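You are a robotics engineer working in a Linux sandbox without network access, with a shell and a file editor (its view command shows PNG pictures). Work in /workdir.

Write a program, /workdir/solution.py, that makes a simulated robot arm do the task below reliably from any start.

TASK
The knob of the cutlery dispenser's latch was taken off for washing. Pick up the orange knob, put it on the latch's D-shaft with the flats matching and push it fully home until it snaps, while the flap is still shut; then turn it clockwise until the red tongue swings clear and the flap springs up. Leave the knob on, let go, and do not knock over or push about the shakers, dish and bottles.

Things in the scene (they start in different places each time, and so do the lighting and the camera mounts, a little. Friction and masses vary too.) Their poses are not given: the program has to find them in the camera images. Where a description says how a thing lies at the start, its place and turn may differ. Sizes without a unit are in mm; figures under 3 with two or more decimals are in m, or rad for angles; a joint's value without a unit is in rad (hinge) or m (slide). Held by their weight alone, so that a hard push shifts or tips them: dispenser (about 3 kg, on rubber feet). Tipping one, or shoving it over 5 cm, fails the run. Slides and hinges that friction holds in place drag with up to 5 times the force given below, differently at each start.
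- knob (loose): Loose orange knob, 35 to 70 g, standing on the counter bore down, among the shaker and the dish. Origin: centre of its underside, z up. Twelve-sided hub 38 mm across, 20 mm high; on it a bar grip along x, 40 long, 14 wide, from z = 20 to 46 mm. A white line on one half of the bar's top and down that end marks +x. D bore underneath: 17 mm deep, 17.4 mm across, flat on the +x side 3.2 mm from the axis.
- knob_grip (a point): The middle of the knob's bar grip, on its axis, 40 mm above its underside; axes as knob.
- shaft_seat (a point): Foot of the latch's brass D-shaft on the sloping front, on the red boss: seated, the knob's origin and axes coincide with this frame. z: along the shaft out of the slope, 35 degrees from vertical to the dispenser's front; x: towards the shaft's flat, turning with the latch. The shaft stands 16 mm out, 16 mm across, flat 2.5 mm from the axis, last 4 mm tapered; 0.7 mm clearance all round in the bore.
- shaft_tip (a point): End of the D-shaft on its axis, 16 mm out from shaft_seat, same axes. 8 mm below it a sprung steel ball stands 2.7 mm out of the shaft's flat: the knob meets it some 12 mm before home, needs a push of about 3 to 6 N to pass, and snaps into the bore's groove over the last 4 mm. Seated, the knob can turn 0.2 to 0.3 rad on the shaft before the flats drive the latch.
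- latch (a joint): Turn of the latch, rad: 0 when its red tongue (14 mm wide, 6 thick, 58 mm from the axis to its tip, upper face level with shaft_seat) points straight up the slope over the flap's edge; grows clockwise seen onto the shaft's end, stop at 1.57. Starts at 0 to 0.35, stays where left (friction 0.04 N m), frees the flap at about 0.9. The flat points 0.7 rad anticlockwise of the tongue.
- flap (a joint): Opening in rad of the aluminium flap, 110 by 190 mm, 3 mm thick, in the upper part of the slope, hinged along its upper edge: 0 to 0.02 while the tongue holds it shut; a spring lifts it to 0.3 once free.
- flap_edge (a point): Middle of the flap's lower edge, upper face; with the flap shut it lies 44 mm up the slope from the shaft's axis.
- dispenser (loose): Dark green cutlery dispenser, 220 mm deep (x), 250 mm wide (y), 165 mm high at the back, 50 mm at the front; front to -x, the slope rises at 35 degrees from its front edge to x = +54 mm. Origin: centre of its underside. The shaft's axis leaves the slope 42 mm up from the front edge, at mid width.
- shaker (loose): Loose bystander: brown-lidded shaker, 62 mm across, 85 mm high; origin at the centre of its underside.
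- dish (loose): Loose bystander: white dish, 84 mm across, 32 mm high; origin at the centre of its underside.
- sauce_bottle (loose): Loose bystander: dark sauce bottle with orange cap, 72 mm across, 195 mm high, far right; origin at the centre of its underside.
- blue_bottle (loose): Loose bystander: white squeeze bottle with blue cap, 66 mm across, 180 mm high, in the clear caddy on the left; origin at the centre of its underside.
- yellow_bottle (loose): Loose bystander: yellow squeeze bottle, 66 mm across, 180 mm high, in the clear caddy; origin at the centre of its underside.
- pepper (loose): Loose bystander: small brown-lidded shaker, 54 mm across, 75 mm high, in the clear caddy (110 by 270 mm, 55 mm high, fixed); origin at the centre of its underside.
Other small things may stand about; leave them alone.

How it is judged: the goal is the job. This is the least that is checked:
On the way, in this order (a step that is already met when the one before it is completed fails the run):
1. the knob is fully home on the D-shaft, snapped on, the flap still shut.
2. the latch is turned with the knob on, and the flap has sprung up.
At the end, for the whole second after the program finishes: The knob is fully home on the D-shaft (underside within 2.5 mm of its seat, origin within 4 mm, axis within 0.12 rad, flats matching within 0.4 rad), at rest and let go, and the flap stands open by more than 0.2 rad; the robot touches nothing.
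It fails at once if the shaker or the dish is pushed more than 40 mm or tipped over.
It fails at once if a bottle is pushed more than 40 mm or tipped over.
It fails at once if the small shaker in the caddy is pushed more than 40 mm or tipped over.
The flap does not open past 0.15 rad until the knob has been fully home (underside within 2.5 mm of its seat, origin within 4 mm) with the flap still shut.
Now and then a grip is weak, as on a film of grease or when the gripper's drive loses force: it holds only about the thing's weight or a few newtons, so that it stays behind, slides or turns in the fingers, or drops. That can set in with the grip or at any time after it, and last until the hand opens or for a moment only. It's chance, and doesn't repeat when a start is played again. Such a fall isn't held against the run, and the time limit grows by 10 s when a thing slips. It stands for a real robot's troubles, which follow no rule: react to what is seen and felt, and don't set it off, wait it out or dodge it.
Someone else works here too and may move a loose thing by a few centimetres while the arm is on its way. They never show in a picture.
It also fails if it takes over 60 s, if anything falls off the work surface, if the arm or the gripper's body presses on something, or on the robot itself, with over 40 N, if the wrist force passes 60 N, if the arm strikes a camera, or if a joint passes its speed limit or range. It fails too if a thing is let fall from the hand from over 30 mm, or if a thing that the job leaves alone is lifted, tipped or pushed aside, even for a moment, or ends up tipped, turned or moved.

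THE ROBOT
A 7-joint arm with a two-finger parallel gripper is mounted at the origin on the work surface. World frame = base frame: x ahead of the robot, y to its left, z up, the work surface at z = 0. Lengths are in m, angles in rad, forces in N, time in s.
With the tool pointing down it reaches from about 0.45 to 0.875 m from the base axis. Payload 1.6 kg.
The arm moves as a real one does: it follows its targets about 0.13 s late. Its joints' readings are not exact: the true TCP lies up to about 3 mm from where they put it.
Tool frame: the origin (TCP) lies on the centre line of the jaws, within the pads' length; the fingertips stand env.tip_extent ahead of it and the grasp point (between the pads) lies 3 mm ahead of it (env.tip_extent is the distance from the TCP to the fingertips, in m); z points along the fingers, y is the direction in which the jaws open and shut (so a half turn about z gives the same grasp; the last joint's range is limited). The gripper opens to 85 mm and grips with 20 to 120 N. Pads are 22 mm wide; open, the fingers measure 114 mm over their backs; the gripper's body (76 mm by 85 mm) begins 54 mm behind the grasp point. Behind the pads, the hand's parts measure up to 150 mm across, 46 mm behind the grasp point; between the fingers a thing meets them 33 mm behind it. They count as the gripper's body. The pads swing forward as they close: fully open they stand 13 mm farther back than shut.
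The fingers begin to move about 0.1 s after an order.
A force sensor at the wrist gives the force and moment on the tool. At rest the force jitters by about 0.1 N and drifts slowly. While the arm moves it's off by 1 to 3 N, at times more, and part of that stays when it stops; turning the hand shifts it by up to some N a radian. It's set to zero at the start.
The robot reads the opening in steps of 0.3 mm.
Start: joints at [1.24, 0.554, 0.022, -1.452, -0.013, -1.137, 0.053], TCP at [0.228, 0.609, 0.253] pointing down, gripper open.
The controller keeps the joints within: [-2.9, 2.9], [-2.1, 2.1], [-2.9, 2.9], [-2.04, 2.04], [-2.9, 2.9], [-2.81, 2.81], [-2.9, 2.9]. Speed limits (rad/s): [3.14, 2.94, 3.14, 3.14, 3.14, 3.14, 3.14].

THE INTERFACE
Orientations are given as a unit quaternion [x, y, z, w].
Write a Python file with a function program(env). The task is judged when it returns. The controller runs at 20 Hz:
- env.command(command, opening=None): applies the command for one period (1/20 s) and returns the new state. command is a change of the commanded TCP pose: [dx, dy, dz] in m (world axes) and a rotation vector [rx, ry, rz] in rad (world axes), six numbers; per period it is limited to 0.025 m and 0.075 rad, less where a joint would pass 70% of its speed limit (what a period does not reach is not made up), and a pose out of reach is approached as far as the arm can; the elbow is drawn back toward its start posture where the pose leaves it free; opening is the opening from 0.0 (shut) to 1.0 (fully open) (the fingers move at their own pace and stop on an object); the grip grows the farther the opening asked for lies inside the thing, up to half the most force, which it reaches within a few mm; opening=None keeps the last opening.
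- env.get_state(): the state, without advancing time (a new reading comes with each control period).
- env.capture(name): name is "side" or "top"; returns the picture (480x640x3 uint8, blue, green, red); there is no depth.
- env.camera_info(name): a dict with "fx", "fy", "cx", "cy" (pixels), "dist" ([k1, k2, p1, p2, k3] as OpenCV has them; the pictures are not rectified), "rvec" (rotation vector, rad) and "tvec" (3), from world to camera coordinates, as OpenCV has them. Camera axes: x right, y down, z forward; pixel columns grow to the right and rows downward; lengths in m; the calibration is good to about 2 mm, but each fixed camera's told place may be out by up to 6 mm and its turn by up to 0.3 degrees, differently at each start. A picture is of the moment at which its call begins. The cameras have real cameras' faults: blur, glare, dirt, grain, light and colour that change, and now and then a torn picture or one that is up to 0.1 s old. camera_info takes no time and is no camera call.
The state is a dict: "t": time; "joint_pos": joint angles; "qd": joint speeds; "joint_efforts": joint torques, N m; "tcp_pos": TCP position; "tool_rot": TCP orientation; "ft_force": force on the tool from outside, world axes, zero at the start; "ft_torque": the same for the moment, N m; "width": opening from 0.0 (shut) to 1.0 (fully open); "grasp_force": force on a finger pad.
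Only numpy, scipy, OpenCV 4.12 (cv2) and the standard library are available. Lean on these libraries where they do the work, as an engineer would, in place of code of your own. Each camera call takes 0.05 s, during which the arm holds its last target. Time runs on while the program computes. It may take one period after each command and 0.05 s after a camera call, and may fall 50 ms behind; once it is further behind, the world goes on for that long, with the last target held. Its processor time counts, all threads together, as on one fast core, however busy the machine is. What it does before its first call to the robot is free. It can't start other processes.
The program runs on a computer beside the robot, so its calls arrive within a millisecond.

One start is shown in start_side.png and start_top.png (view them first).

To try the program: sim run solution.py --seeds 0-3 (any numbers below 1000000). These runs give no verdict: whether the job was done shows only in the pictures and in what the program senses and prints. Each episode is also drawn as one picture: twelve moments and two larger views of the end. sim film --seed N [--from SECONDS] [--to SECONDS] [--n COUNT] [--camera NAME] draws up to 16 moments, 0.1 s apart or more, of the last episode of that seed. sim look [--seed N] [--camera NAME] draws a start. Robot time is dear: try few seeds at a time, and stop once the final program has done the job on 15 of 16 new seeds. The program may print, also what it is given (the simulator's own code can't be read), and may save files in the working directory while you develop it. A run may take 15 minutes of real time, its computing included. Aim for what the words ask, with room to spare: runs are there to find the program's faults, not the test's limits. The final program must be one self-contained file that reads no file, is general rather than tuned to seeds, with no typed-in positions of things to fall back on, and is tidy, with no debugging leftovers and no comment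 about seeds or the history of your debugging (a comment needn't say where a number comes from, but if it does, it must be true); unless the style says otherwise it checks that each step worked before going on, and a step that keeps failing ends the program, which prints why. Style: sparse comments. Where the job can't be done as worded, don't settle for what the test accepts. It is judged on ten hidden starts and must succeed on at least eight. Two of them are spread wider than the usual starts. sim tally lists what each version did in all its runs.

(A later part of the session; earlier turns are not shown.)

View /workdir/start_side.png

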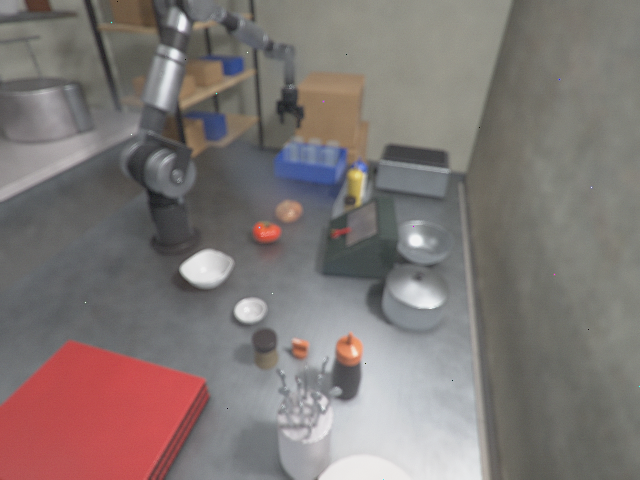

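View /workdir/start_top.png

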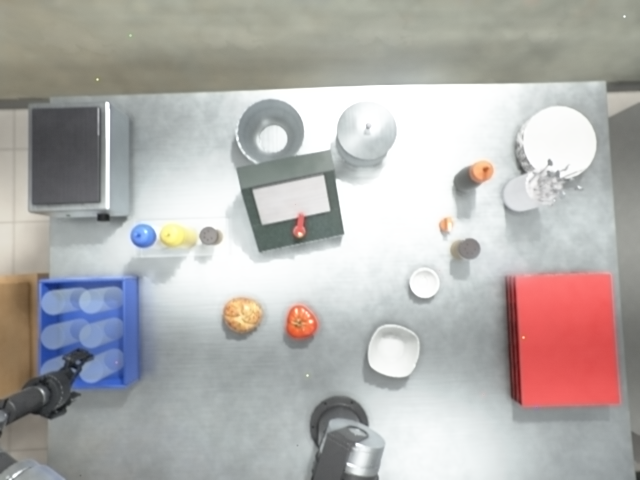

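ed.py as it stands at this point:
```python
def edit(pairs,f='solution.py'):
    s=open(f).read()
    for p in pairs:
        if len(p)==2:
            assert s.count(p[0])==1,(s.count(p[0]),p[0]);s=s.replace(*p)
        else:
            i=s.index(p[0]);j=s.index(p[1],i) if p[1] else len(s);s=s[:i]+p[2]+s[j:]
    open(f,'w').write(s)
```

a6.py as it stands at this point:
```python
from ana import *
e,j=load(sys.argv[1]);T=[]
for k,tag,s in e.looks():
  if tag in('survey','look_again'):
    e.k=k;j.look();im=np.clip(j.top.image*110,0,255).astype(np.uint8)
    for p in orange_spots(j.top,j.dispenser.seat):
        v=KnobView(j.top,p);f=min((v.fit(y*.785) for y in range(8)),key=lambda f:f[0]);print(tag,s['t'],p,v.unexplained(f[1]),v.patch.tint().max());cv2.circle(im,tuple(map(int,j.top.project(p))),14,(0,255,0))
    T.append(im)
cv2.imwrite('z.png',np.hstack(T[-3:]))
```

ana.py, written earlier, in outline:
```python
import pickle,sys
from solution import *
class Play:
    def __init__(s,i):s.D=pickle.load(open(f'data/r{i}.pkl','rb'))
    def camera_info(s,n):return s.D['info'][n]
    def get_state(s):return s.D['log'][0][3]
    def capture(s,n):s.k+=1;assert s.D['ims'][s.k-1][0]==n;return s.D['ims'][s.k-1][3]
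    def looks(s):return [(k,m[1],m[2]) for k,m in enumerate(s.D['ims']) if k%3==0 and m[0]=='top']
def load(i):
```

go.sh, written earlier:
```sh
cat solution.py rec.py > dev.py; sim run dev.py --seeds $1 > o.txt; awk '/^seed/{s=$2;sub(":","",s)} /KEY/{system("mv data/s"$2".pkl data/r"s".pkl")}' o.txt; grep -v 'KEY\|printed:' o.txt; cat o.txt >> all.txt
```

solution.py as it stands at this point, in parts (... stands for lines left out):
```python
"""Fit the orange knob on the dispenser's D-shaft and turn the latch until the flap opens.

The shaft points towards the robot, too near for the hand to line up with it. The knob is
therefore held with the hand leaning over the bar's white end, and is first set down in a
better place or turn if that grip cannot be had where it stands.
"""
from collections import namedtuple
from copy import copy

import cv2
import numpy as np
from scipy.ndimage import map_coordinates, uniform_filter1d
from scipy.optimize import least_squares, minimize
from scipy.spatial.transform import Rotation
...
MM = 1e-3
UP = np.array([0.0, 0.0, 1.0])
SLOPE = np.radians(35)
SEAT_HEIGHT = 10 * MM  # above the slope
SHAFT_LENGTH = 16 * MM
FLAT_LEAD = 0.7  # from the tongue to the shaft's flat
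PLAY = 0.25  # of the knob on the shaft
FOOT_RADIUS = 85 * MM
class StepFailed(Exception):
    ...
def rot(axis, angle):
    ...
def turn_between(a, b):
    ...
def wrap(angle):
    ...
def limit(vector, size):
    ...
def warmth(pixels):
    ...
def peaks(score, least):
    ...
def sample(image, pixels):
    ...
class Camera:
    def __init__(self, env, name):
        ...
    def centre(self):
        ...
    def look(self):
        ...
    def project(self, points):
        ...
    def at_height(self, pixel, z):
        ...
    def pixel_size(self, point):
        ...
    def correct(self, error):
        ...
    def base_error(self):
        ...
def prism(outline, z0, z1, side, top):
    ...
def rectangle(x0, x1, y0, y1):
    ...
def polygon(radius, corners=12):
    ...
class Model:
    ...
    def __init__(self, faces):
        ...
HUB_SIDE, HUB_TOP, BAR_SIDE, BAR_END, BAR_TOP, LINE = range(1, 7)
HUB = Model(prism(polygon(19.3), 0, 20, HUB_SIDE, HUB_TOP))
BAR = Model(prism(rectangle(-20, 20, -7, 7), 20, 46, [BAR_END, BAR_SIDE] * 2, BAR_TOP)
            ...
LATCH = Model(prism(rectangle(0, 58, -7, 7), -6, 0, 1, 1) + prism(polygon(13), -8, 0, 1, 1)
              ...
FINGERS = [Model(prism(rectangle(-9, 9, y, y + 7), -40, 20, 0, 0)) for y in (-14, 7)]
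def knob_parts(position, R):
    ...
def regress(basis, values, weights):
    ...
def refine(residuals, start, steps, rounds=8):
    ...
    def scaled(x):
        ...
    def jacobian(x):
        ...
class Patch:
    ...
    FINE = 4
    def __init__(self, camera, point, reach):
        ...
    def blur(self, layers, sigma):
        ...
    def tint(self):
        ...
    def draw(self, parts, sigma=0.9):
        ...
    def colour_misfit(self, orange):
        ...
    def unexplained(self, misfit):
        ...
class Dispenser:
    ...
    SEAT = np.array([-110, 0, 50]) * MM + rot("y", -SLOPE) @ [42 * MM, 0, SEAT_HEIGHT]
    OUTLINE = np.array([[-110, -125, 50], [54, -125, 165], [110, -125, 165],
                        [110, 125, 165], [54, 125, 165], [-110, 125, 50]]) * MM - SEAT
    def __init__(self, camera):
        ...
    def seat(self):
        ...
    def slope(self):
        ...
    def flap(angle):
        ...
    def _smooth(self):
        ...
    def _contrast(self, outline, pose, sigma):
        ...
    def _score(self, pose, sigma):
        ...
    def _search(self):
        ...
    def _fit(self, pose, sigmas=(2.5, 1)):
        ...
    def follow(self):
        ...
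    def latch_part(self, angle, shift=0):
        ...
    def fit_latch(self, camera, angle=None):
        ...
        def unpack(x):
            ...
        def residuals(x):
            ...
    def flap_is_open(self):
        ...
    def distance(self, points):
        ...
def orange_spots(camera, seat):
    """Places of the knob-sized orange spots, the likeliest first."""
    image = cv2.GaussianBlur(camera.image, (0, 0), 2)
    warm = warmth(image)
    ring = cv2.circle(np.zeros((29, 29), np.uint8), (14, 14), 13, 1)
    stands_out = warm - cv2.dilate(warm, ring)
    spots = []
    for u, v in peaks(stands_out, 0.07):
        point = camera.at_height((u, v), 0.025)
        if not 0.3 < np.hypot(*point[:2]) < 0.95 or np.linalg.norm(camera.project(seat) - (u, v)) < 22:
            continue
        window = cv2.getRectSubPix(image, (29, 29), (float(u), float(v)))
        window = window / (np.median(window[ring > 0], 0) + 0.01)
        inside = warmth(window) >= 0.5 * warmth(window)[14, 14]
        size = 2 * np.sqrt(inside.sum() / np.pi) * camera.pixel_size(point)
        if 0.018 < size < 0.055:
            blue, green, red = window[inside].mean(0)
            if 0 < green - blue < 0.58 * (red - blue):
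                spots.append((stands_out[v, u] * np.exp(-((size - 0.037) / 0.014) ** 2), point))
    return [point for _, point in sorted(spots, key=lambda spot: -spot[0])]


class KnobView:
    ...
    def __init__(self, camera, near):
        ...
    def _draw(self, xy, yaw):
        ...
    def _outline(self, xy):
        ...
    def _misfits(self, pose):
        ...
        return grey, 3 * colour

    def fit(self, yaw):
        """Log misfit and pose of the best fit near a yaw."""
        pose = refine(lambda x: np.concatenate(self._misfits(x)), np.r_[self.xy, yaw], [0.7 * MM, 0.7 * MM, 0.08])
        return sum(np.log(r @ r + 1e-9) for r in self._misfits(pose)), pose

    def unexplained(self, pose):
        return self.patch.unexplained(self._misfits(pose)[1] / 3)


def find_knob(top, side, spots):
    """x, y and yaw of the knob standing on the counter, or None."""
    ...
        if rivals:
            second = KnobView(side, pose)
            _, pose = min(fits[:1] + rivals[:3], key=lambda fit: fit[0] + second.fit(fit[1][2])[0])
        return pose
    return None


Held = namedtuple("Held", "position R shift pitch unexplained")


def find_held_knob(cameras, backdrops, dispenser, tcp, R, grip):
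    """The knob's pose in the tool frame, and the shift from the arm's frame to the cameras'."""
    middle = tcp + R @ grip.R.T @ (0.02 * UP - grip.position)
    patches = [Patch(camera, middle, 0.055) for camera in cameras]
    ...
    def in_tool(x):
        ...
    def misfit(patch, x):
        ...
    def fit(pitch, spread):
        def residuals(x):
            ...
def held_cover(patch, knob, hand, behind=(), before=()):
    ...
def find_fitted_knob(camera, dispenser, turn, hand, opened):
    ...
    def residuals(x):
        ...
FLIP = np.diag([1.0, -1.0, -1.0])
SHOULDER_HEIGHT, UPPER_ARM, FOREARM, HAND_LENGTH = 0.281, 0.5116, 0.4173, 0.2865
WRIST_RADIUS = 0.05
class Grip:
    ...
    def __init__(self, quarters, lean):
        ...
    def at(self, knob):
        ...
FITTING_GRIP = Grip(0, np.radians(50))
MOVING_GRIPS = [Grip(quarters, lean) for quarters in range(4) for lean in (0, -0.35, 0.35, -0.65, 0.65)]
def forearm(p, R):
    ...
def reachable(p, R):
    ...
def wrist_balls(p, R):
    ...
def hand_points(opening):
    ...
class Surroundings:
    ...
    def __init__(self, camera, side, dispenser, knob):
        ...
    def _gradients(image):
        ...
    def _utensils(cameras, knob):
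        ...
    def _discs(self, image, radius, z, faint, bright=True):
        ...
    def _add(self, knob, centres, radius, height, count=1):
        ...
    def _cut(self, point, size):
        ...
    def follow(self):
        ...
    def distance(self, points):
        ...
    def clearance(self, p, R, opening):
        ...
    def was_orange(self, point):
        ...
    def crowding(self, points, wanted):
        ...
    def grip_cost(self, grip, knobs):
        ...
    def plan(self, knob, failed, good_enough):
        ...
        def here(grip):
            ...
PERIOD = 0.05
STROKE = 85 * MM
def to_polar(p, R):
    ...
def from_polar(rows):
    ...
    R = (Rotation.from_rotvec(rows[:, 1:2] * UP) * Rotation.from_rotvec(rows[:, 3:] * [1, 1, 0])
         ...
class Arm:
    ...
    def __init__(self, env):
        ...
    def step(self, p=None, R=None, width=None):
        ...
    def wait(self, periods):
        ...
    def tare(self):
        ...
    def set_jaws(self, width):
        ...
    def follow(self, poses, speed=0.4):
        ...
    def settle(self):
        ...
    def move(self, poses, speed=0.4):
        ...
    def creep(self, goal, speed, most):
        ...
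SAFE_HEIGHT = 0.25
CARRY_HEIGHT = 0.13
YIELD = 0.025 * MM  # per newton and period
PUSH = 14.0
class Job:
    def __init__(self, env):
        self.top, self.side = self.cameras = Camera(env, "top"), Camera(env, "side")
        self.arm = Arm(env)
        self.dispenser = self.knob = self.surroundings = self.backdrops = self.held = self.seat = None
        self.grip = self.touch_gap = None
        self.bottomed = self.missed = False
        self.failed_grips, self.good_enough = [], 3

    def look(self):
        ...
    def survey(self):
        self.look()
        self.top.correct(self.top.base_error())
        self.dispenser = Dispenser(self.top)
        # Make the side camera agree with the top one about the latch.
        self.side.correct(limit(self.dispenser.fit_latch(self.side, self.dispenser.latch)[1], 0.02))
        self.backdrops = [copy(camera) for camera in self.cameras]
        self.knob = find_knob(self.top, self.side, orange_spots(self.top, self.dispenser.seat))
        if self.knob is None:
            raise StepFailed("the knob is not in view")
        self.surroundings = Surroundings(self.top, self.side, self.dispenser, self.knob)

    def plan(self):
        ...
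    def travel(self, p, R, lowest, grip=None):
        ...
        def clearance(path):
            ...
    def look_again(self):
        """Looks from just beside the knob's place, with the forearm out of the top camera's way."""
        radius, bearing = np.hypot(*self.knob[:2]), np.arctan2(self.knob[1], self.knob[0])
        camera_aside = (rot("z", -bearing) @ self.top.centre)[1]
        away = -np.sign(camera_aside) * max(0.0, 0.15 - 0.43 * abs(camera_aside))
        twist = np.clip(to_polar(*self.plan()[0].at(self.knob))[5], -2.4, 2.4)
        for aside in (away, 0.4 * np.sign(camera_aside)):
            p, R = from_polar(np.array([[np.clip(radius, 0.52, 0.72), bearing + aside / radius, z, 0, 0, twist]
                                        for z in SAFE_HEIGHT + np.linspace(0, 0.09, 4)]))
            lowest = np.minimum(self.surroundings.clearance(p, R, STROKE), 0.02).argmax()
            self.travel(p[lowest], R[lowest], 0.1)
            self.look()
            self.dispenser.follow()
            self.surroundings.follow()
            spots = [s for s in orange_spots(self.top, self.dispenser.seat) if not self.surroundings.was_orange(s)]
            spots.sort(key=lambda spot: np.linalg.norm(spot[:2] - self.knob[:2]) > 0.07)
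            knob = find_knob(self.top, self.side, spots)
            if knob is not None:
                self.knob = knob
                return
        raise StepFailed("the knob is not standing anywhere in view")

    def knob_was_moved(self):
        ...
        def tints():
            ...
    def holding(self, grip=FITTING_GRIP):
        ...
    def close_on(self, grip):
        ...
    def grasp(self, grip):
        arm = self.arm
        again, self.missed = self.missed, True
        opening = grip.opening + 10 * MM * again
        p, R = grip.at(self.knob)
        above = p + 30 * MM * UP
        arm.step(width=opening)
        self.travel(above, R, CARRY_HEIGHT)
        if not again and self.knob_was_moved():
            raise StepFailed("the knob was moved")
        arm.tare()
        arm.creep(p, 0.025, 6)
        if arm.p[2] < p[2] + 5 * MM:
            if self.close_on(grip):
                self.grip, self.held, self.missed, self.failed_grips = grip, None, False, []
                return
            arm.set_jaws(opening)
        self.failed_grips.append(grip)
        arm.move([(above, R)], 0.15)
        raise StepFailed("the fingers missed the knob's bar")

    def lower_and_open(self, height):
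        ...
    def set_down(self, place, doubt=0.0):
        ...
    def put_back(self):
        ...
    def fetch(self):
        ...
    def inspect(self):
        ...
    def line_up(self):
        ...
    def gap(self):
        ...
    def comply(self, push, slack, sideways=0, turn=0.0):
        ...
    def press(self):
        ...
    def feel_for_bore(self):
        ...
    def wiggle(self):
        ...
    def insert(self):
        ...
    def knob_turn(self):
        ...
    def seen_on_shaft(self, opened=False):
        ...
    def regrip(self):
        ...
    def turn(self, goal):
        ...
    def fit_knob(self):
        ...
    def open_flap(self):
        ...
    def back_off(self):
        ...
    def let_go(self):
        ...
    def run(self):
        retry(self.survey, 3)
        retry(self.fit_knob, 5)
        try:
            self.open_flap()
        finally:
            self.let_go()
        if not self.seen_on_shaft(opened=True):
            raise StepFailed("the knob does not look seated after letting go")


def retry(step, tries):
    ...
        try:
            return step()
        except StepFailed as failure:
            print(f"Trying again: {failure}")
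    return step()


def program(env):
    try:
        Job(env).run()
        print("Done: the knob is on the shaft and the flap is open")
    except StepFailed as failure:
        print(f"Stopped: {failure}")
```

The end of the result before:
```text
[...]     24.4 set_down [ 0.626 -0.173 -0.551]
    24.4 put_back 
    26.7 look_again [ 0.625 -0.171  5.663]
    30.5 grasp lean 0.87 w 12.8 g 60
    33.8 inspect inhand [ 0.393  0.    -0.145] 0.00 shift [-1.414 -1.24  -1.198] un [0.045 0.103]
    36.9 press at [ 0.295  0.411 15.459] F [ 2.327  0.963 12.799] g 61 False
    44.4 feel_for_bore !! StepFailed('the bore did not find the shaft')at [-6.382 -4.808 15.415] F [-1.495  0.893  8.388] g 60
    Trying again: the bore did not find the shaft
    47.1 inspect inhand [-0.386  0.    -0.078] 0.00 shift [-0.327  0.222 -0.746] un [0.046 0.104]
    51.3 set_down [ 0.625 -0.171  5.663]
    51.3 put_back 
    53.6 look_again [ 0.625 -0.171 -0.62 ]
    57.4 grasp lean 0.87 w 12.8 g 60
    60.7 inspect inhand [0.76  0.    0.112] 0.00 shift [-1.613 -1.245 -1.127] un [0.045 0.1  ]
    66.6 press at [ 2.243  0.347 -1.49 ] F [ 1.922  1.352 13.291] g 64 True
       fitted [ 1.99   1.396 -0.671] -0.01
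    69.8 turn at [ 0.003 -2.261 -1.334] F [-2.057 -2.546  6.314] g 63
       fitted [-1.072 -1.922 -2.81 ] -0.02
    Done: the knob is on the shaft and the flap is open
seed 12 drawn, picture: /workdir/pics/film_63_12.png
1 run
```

```bash
cd /workdir; grep -n "print(" solution.py; awk 'length>120' solution.py; sim run solution.py --seeds 2000-2007 | tee f1.txt
cat > ends.py <<'E'
import cv2,sys,re,numpy as np
T=[]
for s,f in re.findall(r'seed (\d+) drawn, picture: (\S+)',open(sys.argv[1]).read()):
    im=cv2.imread(f)[675:];t=np.hstack([im[50:400,100:560],cv2.resize(im[140:315,800:1050],(500,350),interpolation=cv2.INTER_CUBIC)]);cv2.putText(t,s,(5,22),0,.7,(0,255,255),2);T.append(t)
cv2.imwrite('z.png',np.vstack([np.hstack(T[i:i+2]) for i in range(0,len(T),2)]))
E
python3 ends.py f1.txt
```

View /workdir/z.png

```text
1117:            print(f"Trying again: {failure}")
1124:        print("Done: the knob is on the shaft and the flap is open")
1126:        print(f"Stopped: {failure}")
seed 2000: ran (31.41 s, 1.76 s of it while the program computed)
  peaks (forces smoothed over 0.04 s; joint_speed as a share of its limit): {'wrist_N': 16.71, 'joint_speed': 0.35}; upsets: ['knob was moved 18 mm at 4.0 s']
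  printed:
    Done: the knob is on the shaft and the flap is open
seed 2001: ran (41.57 s, 1.72 s of it while the program computed)
  peaks (forces smoothed over 0.04 s; joint_speed as a share of its limit): {'wrist_N': 13.57, 'joint_speed': 0.32}
  printed:
    Trying again: the grip gave way
    Done: the knob is on the shaft and the flap is open
seed 2002: ran (30.28 s, 1.48 s of it while the program computed)
  peaks (forces smoothed over 0.04 s; joint_speed as a share of its limit): {'wrist_N': 14.68, 'joint_speed': 0.3}
  printed:
    Done: the knob is on the shaft and the flap is open
seed 2003: ran (32.96 s, 1.51 s of it while the program computed)
  peaks (forces smoothed over 0.04 s; joint_speed as a share of its limit): {'wrist_N': 13.35, 'joint_speed': 0.28}
  printed:
    Done: the knob is on the shaft and the flap is open
seed 2004: ran (31.73 s, 1.78 s of it while the program computed)
  peaks (forces smoothed over 0.04 s; joint_speed as a share of its limit): {'wrist_N': 14.2, 'joint_speed': 0.3}; upsets: ['knob was moved 35 mm at 4.1 s']
  printed:
    Done: the knob is on the shaft and the flap is open
seed 2005: ran (45.53 s, 3.43 s of it while the program computed)
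  peaks (forces smoothed over 0.04 s; joint_speed as a share of its limit): {'wrist_N': 14.18, 'joint_speed': 0.35}; upsets: ['knob was moved 27 mm at 5.8 s']
  printed:
    Trying again: the knob was moved
    Trying again: the grip gave way
    Trying again: the knob was moved
    Trying again: the grip gave way
    Stopped: the knob was moved
seed 2006: ran (37.93 s, 1.98 s of it while the program computed)
  peaks (forces smoothed over 0.04 s; joint_speed as a share of its limit): {'wrist_N': 17.22, 'joint_speed': 0.32}; upsets: ['knob was moved 24 mm at 3.7 s']
  printed:
    Trying again: the grip gave way
    Done: the knob is on the shaft and the flap is open
seed 2007: ran (30.6 s, 1.6 s of it while the program computed)
  peaks (forces smoothed over 0.04 s; joint_speed as a share of its limit): {'wrist_N': 13.66, 'joint_speed': 0.36}; upsets: ['knob was moved 34 mm at 3.5 s']
  printed:
    Done: the knob is on the shaft and the flap is open
seed 2000 drawn, picture: /workdir/pics/film_71_2000.png
seed 2001 drawn, picture: /workdir/pics/film_71_2001.png
seed 2002 drawn, picture: /workdir/pics/film_71_2002.png
seed 2003 drawn, picture: /workdir/pics/film_71_2003.png
seed 2004 drawn, picture: /workdir/pics/film_71_2004.png
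seed 2005 drawn, picture: /workdir/pics/film_71_2005.png
seed 2006 drawn, picture: /workdir/pics/film_71_2006.png
seed 2007 drawn, picture: /workdir/pics/film_71_2007.png
8 run
```

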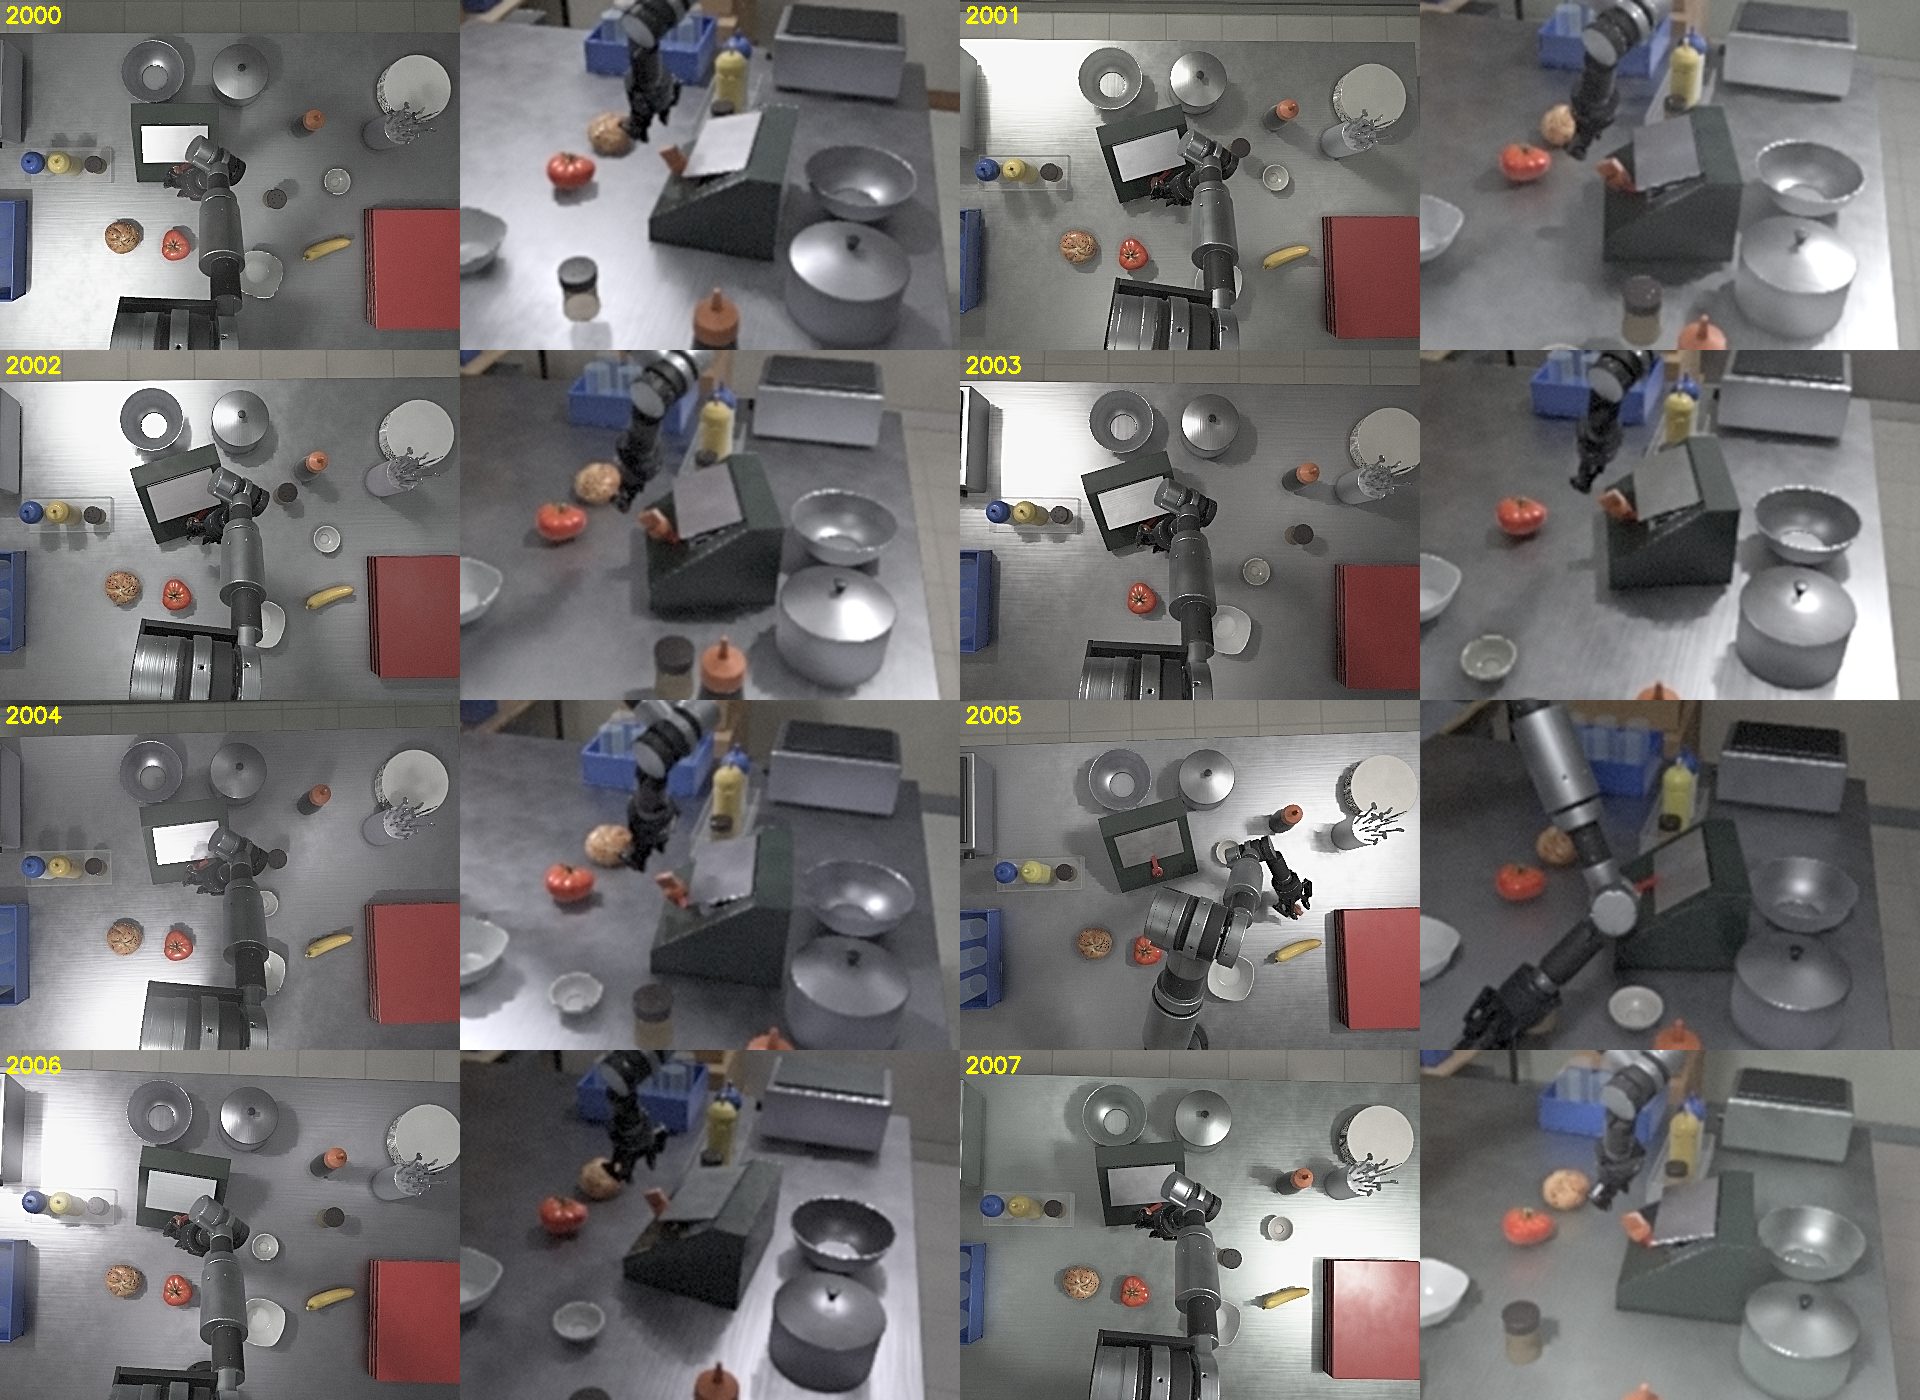

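```bash
cd /workdir; python3 - <<'E'
from ed import edit
edit([
("from collections import namedtuple","from collections import Counter, namedtuple"),
('def retry','def program','''def retry(step, tries=4):
    """Repeats a step until it works or has failed too often in the same way."""
    failures = Counter()
    while True:
        try:
            return step()
        except StepFailed as failure:
            failures[str(failure)] += 1
            if failures[str(failure)] == tries:
                raise
            print(f"Trying again: {failure}")


'''),
("retry(self.survey, 3)","retry(self.survey)"),("retry(self.fit_knob, 5)","retry(self.fit_knob)"),
("self.bottomed = self.missed = False\n","self.bottomed = self.alarmed = self.false_alarm = False\n"),
("""        again, self.missed = self.missed, True
        opening = grip.opening + 10 * MM * again
""","""        opening = grip.opening + (10 * MM if self.failed_grips else 0)
"""),
("""        if not again and self.knob_was_moved():
            raise StepFailed("the knob was moved")
""","""        self.alarmed = not self.false_alarm and self.knob_was_moved()
        if self.alarmed:
            raise StepFailed("the knob seems to have been moved")
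"""),
("self.grip, self.held, self.missed, self.failed_grips = grip, None, False, []","self.grip, self.held, self.failed_grips = grip, None, []"),
("""            if knob is not None:
""","""            if knob is not None:
                if self.alarmed and np.linalg.norm(knob[:2] - self.knob[:2]) < 6 * MM:
                    self.false_alarm = True
"""),
])
E
wc -l solution.py; grep -o 'def [a-z_]*' solution.py | sort | uniq -c | awk '$1>1'; for n in $(grep -o 'def [a-z_]*\|^[A-Z_]* =' solution.py | sed 's/def //;s/ =//' | sort -u); do [ $(grep -cw $n solution.py) -lt 2 ] && echo unused $n; done
sim run solution.py --seeds 2005; sim run solution.py --seeds 3000-3007 | tee f2.txt | grep -v drawn; python3 ends.py f2.txt
```

View /workdir/z.png

```text
1132 solution.py
      9 def __init__
      2 def clearance
      2 def distance
      2 def fit
      3 def follow
      2 def look
      2 def plan
      3 def residuals
      2 def unexplained
unused program
seed 2005: ran (39.06 s, 2.31 s of it while the program computed)
  peaks (forces smoothed over 0.04 s; joint_speed as a share of its limit): {'wrist_N': 15.46, 'joint_speed': 0.36}; upsets: ['knob was moved 27 mm at 5.8 s']
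  printed:
    Trying again: the knob seems to have been moved
    Done: the knob is on the shaft and the flap is open
seed 2005 drawn, picture: /workdir/pics/film_72_2005.png
1 run
seed 3000: ran (32.18 s, 1.58 s of it while the program computed)
  peaks (forces smoothed over 0.04 s; joint_speed as a share of its limit): {'wrist_N': 13.07, 'joint_speed': 0.3}; upsets: ['knob was moved 17 mm at 3.8 s']
  printed:
    Done: the knob is on the shaft and the flap is open
seed 3001: ran (23.9 s, 1.45 s of it while the program computed)
  peaks (forces smoothed over 0.04 s; joint_speed as a share of its limit): {'wrist_N': 15.33, 'joint_speed': 0.33}
  printed:
    Done: the knob is on the shaft and the flap is open
seed 3002: ran (32.25 s, 1.65 s of it while the program computed)
  peaks (forces smoothed over 0.04 s; joint_speed as a share of its limit): {'wrist_N': 14.03, 'joint_speed': 0.35}
  printed:
    Done: the knob is on the shaft and the flap is open
seed 3003: ran (31.14 s, 1.54 s of it while the program computed)
  peaks (forces smoothed over 0.04 s; joint_speed as a share of its limit): {'wrist_N': 14.44, 'joint_speed': 0.32}
  printed:
    Done: the knob is on the shaft and the flap is open
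seed 3004: ran (24.42 s, 1.32 s of it while the program computed)
  peaks (forces smoothed over 0.04 s; joint_speed as a share of its limit): {'wrist_N': 16.34, 'joint_speed': 0.31}
  printed:
    Done: the knob is on the shaft and the flap is open
seed 3005: ran (38.42 s, 1.77 s of it while the program computed)
  peaks (forces smoothed over 0.04 s; joint_speed as a share of its limit): {'wrist_N': 13.59, 'joint_speed': 0.37}; upsets: ['knob was moved 35 mm at 5.2 s']
  printed:
    Trying again: the knob seems to have been moved
    Done: the knob is on the shaft and the flap is open
seed 3006: ran (36.96 s, 2.21 s of it while the program computed)
  peaks (forces smoothed over 0.04 s; joint_speed as a share of its limit): {'wrist_N': 16.64, 'joint_speed': 0.36}; upsets: ['knob was moved 27 mm at 5.7 s']
  printed:
    Trying again: the knob seems to have been moved
    Done: the knob is on the shaft and the flap is open
seed 3007: ran (47.63 s, 3.73 s of it while the program computed)
  peaks (forces smoothed over 0.04 s; joint_speed as a share of its limit): {'wrist_N': 14.89, 'joint_speed': 0.52}; upsets: ['knob was moved 22 mm at 6.2 s']
  printed:
    Trying again: the knob seems to have been moved
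    Trying again: the knob is not standing anywhere in view
    Trying again: the knob is not standing anywhere in view
    Done: the knob is on the shaft and the flap is open
8 run
```

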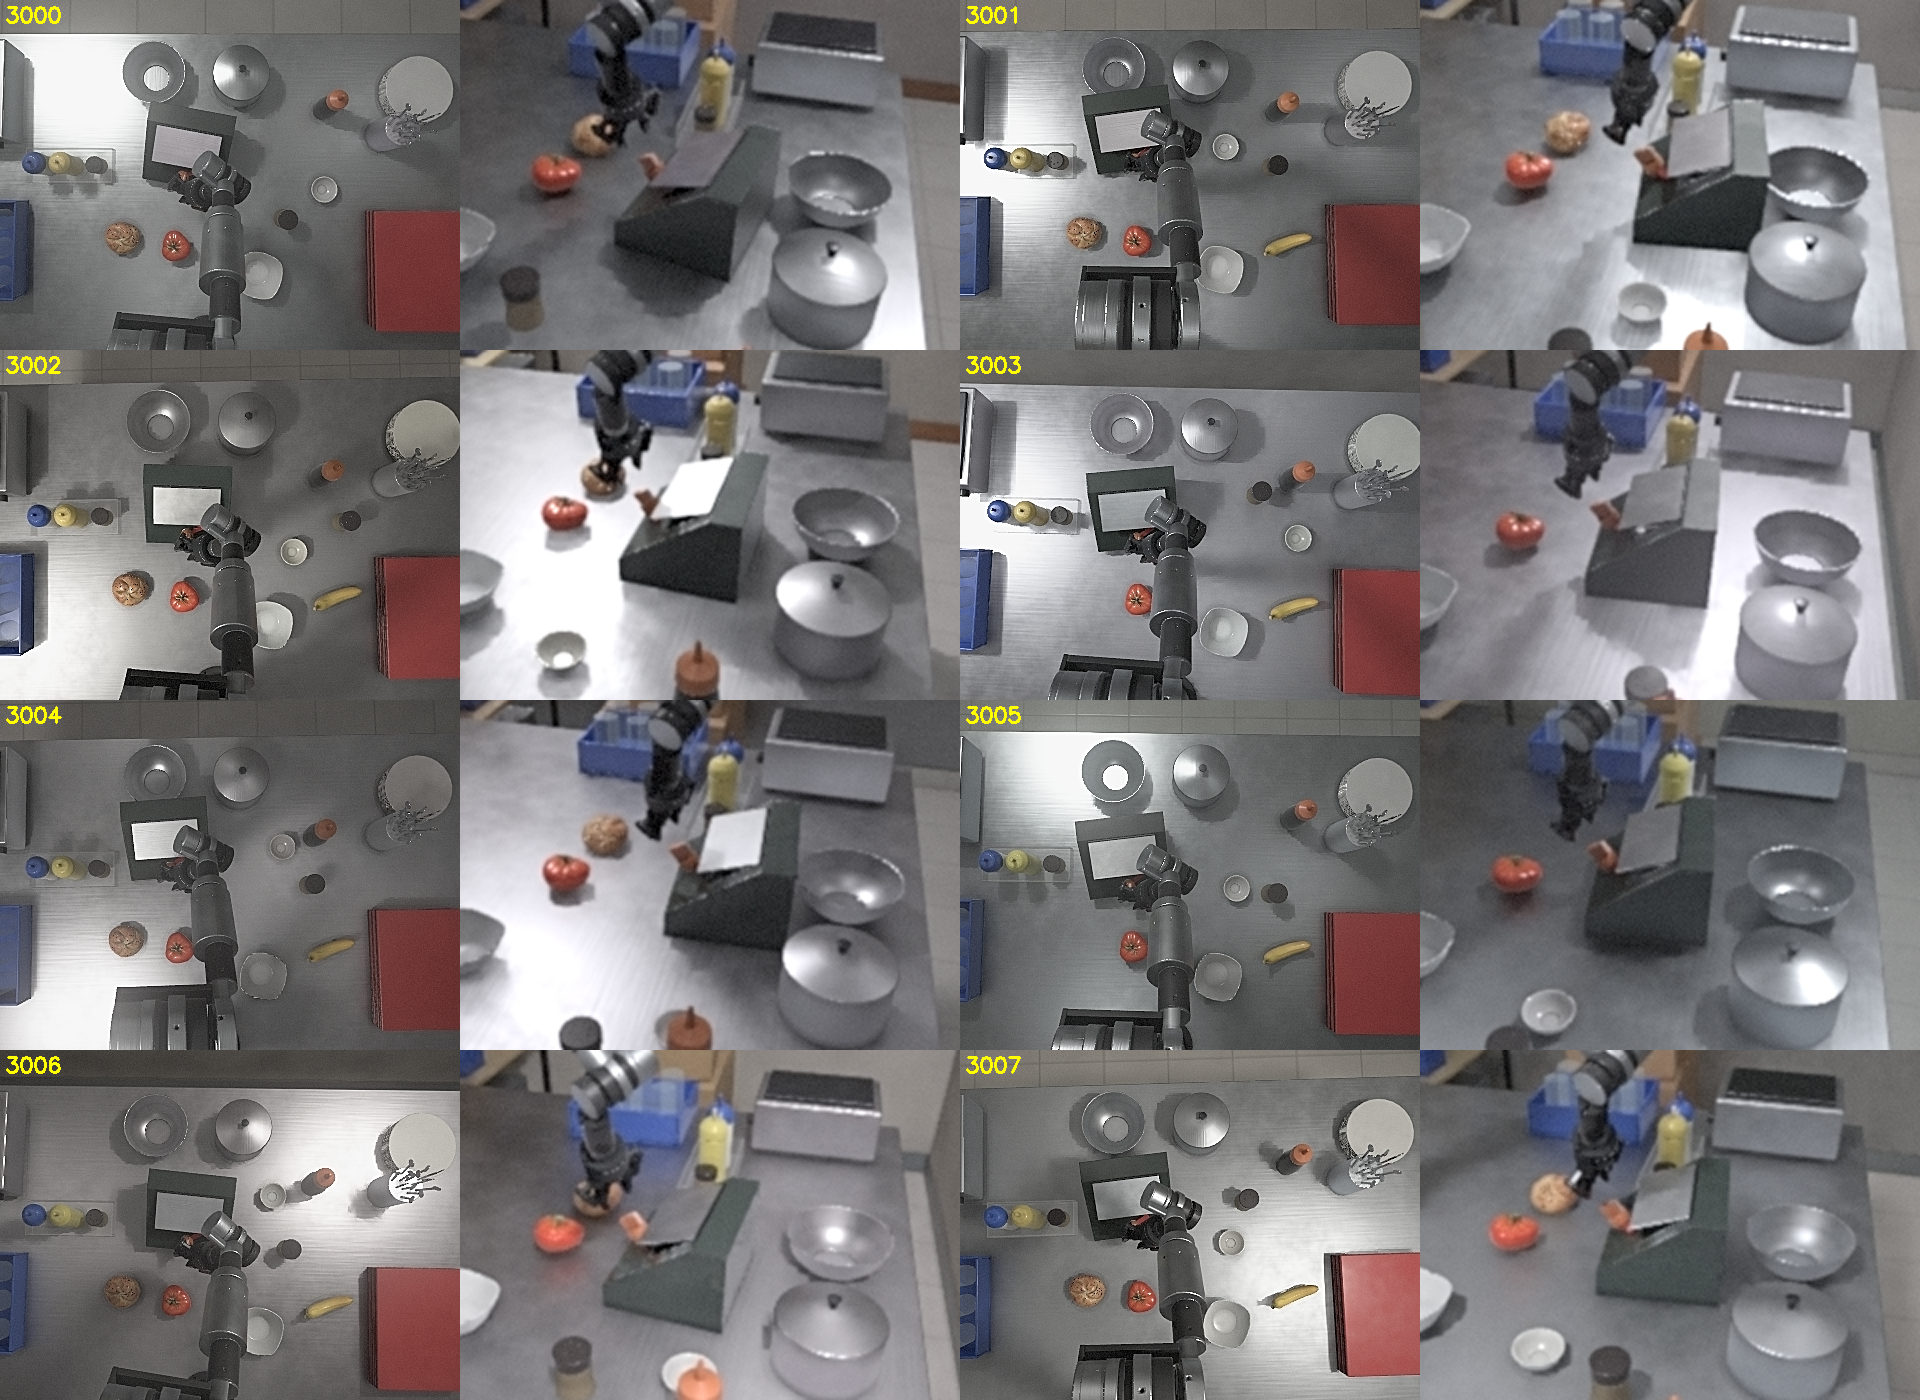

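```bash
cd /workdir; sh go.sh 3007 | head -24; python3 a6.py 3007; cat > a9.py <<'E'
from ana import *
e,j=load(3007);T=[]
for k,tag,s in e.looks():
  if tag in('survey','look_again'):
    e.k=k;j.look();image=cv2.GaussianBlur(j.top.image,(0,0),2);warm=warmth(image);ring=cv2.circle(np.zeros((29,29),np.uint8),(14,14),13,1);so=warm-cv2.dilate(warm,ring)
    for u,v in peaks(so,.02):
        p=j.top.at_height((u,v),.025)
        if not(.3<p[0]<.65 and -.55<p[1]<-.1):continue
        w=cv2.getRectSubPix(image,(29,29),(float(u),float(v)));bg=np.median(w[ring>0],0);w=w/(bg+.01);ins=warmth(w)>=.5*warmth(w)[14,14];b,g,r=w[ins].mean(0)
        print('%.1f'%s['t'],p,'so %.3f size %.0f hue %.2f'%(so[v,u],2e3*np.sqrt(ins.sum()/np.pi)*j.top.pixel_size(p),(g-b)/(r-b)),bg)
        T.append(np.vstack([cv2.resize(cv2.getRectSubPix(e.D['ims'][k+o][3],(40,40),tuple(c.project(p))),(240,240),interpolation=2) for o,c in((0,j.top),(3,j.side))]))
cv2.imwrite('z2.png',np.hstack(T[:8]))
E
python3 a9.py
```

View /workdir/z2.png

```text
seed 3007: ran (34.08 s, 4.48 s of it while the program computed)
  peaks (forces smoothed over 0.04 s; joint_speed as a share of its limit): {'wrist_N': 3.78, 'joint_speed': 0.52}; upsets: ['knob was moved 22 mm at 6.2 s']
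    1.2 survey [0.523 0.116 0.093] 0.14 [ 0.494 -0.347  3.225]
    5.7 look_again [ 0.494 -0.348  3.202]
    7.1 knob_was_moved  True
    7.1 grasp !! StepFailed('the knob seems to have been moved')lean 0.00 w 42.0 g 0
    Trying again: the knob seems to have been moved
    8.8 look_again [ 0.478 -0.365  3.228]
    12.1 grasp lean 0.00 w 12.8 g 61
    16.1 set_down [ 0.358 -0.365  0.105]
    19.8 look_again !! StepFailed('the knob is not standing anywhere in view')[ 0.358 -0.365  0.105]
    Trying again: the knob is not standing anywhere in view
    24.1 look_again !! StepFailed('the knob is not standing anywhere in view')[ 0.358 -0.365  0.105]
    Trying again: the knob is not standing anywhere in view
    28.5 look_again !! StepFailed('the knob is not standing anywhere in view')[ 0.358 -0.365  0.105]
    Trying again: the knob is not standing anywhere in view
    32.8 look_again !! StepFailed('the knob is not standing anywhere in view')[ 0.358 -0.365  0.105]
    Stopped: the knob is not standing anywhere in view
seed 3007 drawn, picture: /workdir/pics/film_81_3007.png
1 run
survey 0.05 [ 0.49 -0.34  0.02] 0.28855504672671384 0.27978636018956526
look_again 5.0833 [ 0.49 -0.34  0.02] 0.39077334766704364 0.2517874299618725
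look_again 5.0833 [0.33 0.12 0.02] 0.28073318416978554 0.533214574547954
look_again 8.1583 [ 0.48 -0.35  0.02] 0.29677540711932676 0.2364384191747355
look_again 17.1417 [ 0.36 -0.35  0.02] 0.7559020242864297 0.20562396096003574
look_again 19.25 [ 0.36 -0.35  0.02] 0.7027890536725255 0.19474308949983274
look_again 21.4333 [ 0.74 -0.42  0.02] 0.2767185313340081 0.2973303773700665
look_again 23.5833 [ 0.74 -0.42  0.02] 0.27156140262876927 0.3138842426072771
look_again 25.7417 [ 0.36 -0.35  0.02] 0.7542706347704755 0.22580621153018315
look_again 27.9083 [ 0.36 -0.35  0.02] 0.6931594874508958 0.19380625098981308
look_again 27.9083 [0.28 0.12 0.02] 0.34102030153581137 0.5443656134784487
look_again 30.1083 [ 0.36 -0.35  0.02] 0.7674065811066146 0.182399854598279
look_again 32.2583 [ 0.36 -0.35  0.02] 0.6599202644758966 0.2043360937789524
look_again 32.2583 [0.28 0.12 0.02] 0.3302418643714236 0.5897204591942262
0.1 [ 0.49 -0.34  0.02] so 0.258 size 33 hue 0.45 [1.24 1.23 1.24]
0.1 [ 0.31 -0.41  0.02] so 0.022 size 50 hue 0.94 [1.22 1.23 1.24]
5.1 [ 0.63 -0.52  0.02] so 0.029 size 30 hue 0.54 [1.08 1.08 1.08]
5.1 [ 0.49 -0.34  0.02] so 0.231 size 31 hue 0.44 [1.2  1.19 1.2 ]
8.2 [ 0.63 -0.53  0.02] so 0.037 size 45 hue 0.38 [1.02 1.01 1.01]
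8.2 [ 0.48 -0.35  0.02] so 0.217 size 30 hue 0.48 [1.2  1.18 1.19]
17.1 [ 0.36 -0.35  0.02] so 0.162 size 32 hue 0.51 [1.23 1.21 1.22]
19.2 [ 0.36 -0.35  0.02] so 0.154 size 32 hue 0.53 [1.24 1.22 1.23]
19.2 [ 0.31 -0.41  0.02] so 0.021 size 51 hue 0.94 [1.21 1.22 1.23]
21.4 [ 0.38 -0.5   0.02] so 0.031 size 25 hue 0.22 [0.98 0.99 0.98]
21.4 [ 0.36 -0.35  0.02] so 0.115 size 30 hue 0.59 [1.1  1.09 1.1 ]
23.6 [ 0.36 -0.35  0.02] so 0.099 size 30 hue 0.59 [1.1  1.09 1.1 ]
23.6 [ 0.31 -0.41  0.02] so 0.021 size 49 hue 0.98 [1.09 1.09 1.1 ]
25.7 [ 0.38 -0.5   0.02] so 0.036 size 29 hue 0.39 [1.05 1.05 1.06]
25.7 [ 0.36 -0.35  0.02] so 0.175 size 33 hue 0.48 [1.3  1.28 1.3 ]
27.9 [ 0.36 -0.35  0.02] so 0.152 size 32 hue 0.53 [1.24 1.22 1.23]
27.9 [ 0.31 -0.41  0.02] so 0.022 size 51 hue 0.94 [1.22 1.22 1.23]
30.1 [ 0.39 -0.5   0.02] so 0.049 size 30 hue 0.28 [1.03 1.03 1.03]
30.1 [ 0.36 -0.35  0.02] so 0.146 size 31 hue 0.54 [1.18 1.16 1.17]
32.3 [ 0.36 -0.35  0.02] so 0.160 size 32 hue 0.51 [1.27 1.25 1.26]
32.3 [ 0.31 -0.41  0.02] so 0.022 size 51 hue 0.93 [1.24 1.25 1.26]
```

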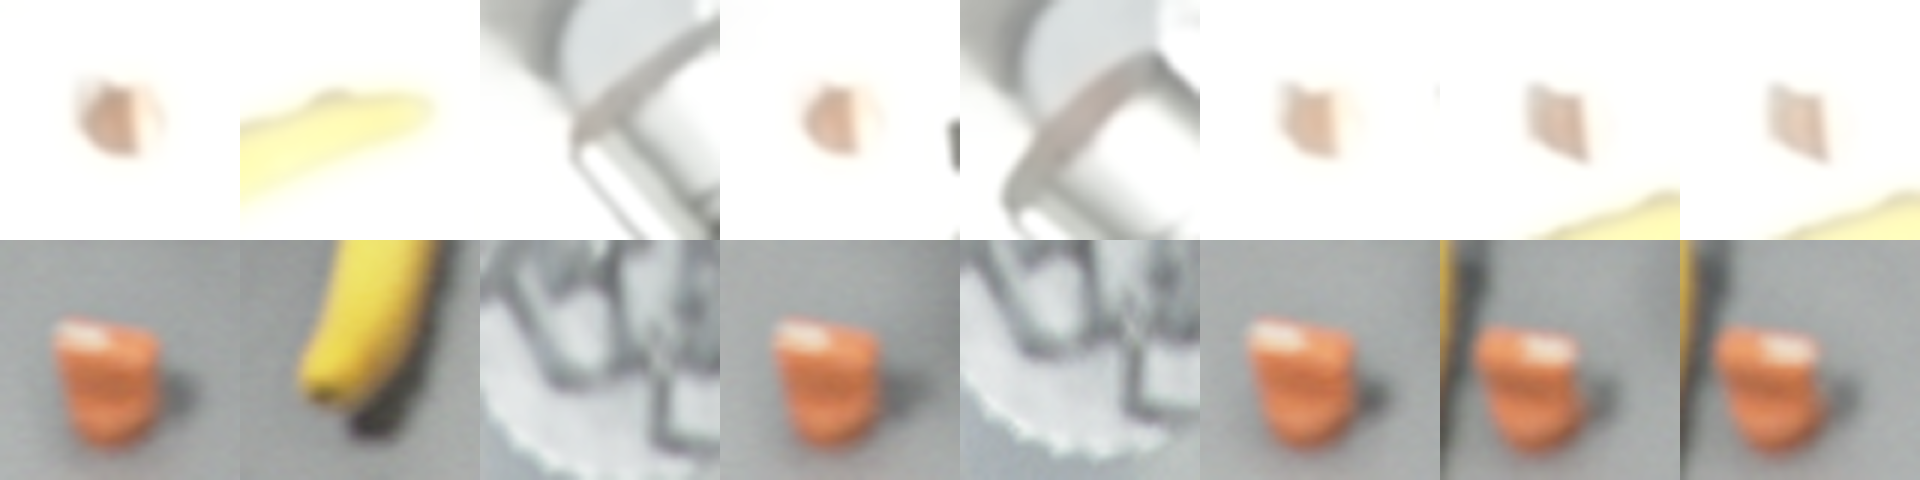

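```bash
cd /workdir; python3 - <<'E'
from ed import edit
edit([
("< 0.58 * (red - blue)","< 0.65 * (red - blue)"),
('    def unexplained(self, pose)','Held = namedtuple','''    def search(self):
        """Fits from all round, the best first, and the share of the colour that it leaves unexplained."""
        fits = sorted((self.fit(yaw) for yaw in np.arange(8) * np.pi / 4), key=lambda fit: fit[0])
        return fits, self.patch.unexplained(self._misfits(fits[0][1])[1] / 3)


def knob_spots(top, side, seat):
    """Orange spots from above, and from the side where glare blinds the top camera."""
    burnt_out = 0.9 * np.percentile(top.image[::4, ::4, 1], 99.5)
    return ([spot for spot in orange_spots(side, seat) if np.median(Patch(top, spot, 0.04).grey) > burnt_out][:1]
            + orange_spots(top, seat))


def find_knob(top, side, spots):
    """x, y and yaw of the knob standing on the counter, or None."""
    for spot in spots[:4]:
        view = KnobView(top, spot)
        fits, unexplained = view.search()
        misfit, pose = fits[0]
        if view.patch.tint().max() < 0.1:
            unexplained = 1
        if unexplained > 0.15:
            side_fits, side_unexplained = KnobView(side, KnobView(side, spot).xy).search()
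            if side_unexplained < 0.1 and np.linalg.norm(side_fits[0][1][:2] - spot[:2]) < 0.025:
                return side_fits[0][1]
        if unexplained > 0.5:
            continue
        rivals = [fit for fit in fits if abs(wrap(fit[1][2] - pose[2])) > 0.5 and fit[0] < misfit + 0.7]
        if rivals:
            second = KnobView(side, pose)
            _, pose = min(fits[:1] + rivals[:3], key=lambda fit: fit[0] + second.fit(fit[1][2])[0])
        return pose
    return None


'''),
("self.side, orange_spots(self.top, self.dispenser.seat))","self.side, knob_spots(*self.cameras, self.dispenser.seat))"),
("for s in orange_spots(self.top, self.dispenser.seat) if","for s in knob_spots(*self.cameras, self.dispenser.seat) if"),
])
E
cat > a10.py <<'E'
from ana import *
import glob,re
exec(open('t3.py').read().split('T=[]')[0])
for i in range(36):
    j=Job(Env(i));j.survey();f,u=KnobView(j.side,j.knob).search();print(i,j.knob,'top %.2f side %.2f'%(KnobView(j.top,j.knob).search()[1],u),(f[0][1]-j.knob)[:2]*1e3,'%.2f'%wrap(f[0][1][2]-j.knob[2]),len(knob_spots(*j.cameras,j.dispenser.seat))-len(orange_spots(j.top,j.dispenser.seat)))
for i in (3007,12,8,103):
  e,j=load(i)
  for k,tag,s in e.looks():
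    if tag=='look_again':
        e.k=k;j.look();print(i,find_knob(j.top,j.side,[s for s in knob_spots(*j.cameras,j.dispenser.seat) if not j.surroundings.was_orange(s)]))
E
OMP_NUM_THREADS=1 python3 a10.py
```

```text
0 [ 0.62  -0.188  2.75 ] top 0.02 side 0.52 [5.405 2.589] -3.05 0
1 [ 0.388 -0.283  2.914] top 0.01 side 0.46 [1.569 4.624] -3.12 0
2 [ 0.542 -0.123  0.899] top 0.02 side 0.06 [-0.977  1.733] 0.12 0
3 [ 0.479 -0.172 -0.422] top 0.01 side 0.05 [0.091 0.061] -0.11 0
4 [ 0.627 -0.35   3.833] top 0.03 side 0.42 [2.825 1.062] 0.03 0
5 [ 0.552 -0.405  0.904] top 0.01 side 0.51 [-1.578 18.349] -0.16 0
6 [ 0.656 -0.294 -0.063] top 0.03 side 0.49 [16.588 10.626] -2.28 0
7 [ 0.609 -0.226  5.174] top 0.01 side 0.36 [  2.348 -16.749] -2.73 0
8 [ 0.541 -0.366  0.033] top 0.03 side 0.03 [0.773 1.567] -0.02 0
9 [ 0.474 -0.101  3.168] top 0.01 side 0.59 [ 4.206 -1.775] 3.05 0
10 [ 0.612 -0.343  3.095] top 0.02 side 0.25 [ 3.265 -2.072] -0.16 0
11 [ 0.536 -0.149  4.915] top 0.02 side 0.07 [ 3.253 -0.339] 0.01 0
12 [ 0.688 -0.203  2.467] top 0.04 side 0.06 [2.124 1.806] -0.06 0
13 [ 0.527 -0.419  2.62 ] top 0.03 side 0.16 [ 1.184 -3.038] -0.12 0
14 [ 0.497 -0.103  1.558] top 0.02 side 0.04 [0.97  0.848] 0.22 1
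15 [ 0.504 -0.143  3.319] top 0.04 side 0.03 [1.239 1.327] 0.18 0
16 [ 0.512 -0.305  6.034] top 0.08 side 0.05 [ 1.287 -0.662] 0.04 0
17 [ 0.592 -0.227  2.37 ] top 0.01 side 0.77 [6.16  4.329] -3.11 0
18 [ 0.553 -0.32   0.242] top 0.03 side 0.08 [ 1.736 -1.525] 0.09 0
19 [ 0.544 -0.457  3.637] top 0.16 side 0.05 [-5.193  8.22 ] 0.16 1
20 [ 0.559 -0.109  4.15 ] top 0.02 side 0.05 [1.664 3.04 ] 0.11 0
21 [ 0.695 -0.123  4.347] top 0.01 side 0.23 [-5.548  3.255] 0.24 0
22 [ 0.544 -0.325  5.166] top 0.01 side 0.09 [ 0.433 -0.337] 0.08 0
23 [ 0.475 -0.125  5.52 ] top 0.02 side 0.05 [ 2.347 -0.066] -0.09 0
24 [ 0.499 -0.36   2.996] top 0.01 side 0.14 [ 1.005 -2.255] -0.18 0
25 [ 0.491 -0.252  4.786] top 0.02 side 0.08 [-2.214 -0.515] 0.17 0
26 [ 0.463 -0.346  4.783] top 0.02 side 0.22 [3.969 0.498] -0.05 0
27 [ 0.637 -0.257  3.17 ] top 0.02 side 0.07 [-2.061  0.078] -0.03 0
28 [ 0.529 -0.304  1.809] top 0.02 side 0.03 [-2.288  0.883] 0.08 0
29 [ 0.569 -0.419  3.988] top 0.02 side 0.42 [-3.949 -2.189] -0.06 0
30 [ 0.532 -0.252 -0.394] top 0.11 side 0.04 [-0.306 -1.905] -0.08 0
31 [ 0.545 -0.234  4.051] top 0.02 side 0.11 [-1.838 13.54 ] -0.11 0
32 [ 0.381 -0.238  5.801] top 0.01 side 0.20 [ 1.021 -1.781] 0.02 0
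33 [ 0.546 -0.159  1.635] top 0.01 side 0.11 [ 3.282 -1.71 ] 0.17 0
34 [ 0.478 -0.317  0.764] top 0.03 side 0.03 [-3.623  2.875] -0.01 0
35 [ 0.486 -0.474  1.437] top 0.03 side 0.15 [2.587 4.256] 0.20 0
3007 [ 0.492 -0.347  3.153]
3007 [ 0.475 -0.36   3.127]
3007 [ 0.366 -0.348  0.146]
3007 [ 0.366 -0.348  0.148]
3007 None
3007 None
3007 [ 0.366 -0.348  0.155]
3007 [ 0.366 -0.348  0.153]
3007 [ 0.362 -0.353  5.449]
3007 [ 0.366 -0.348  0.145]
12 [ 0.688 -0.203  2.438]
12 [ 0.626 -0.173 -0.565]
12 [ 0.625 -0.171 -0.55 ]
12 [ 0.625 -0.171 -0.588]
8 [ 0.541 -0.367  0.032]
8 [ 0.55  -0.354  0.012]
8 [ 0.515 -0.389  4.72 ]
103 [ 0.326 -0.357  3.186]
103 [ 0.326 -0.357  3.187]
103 [ 0.389 -0.291  5.33 ]
```

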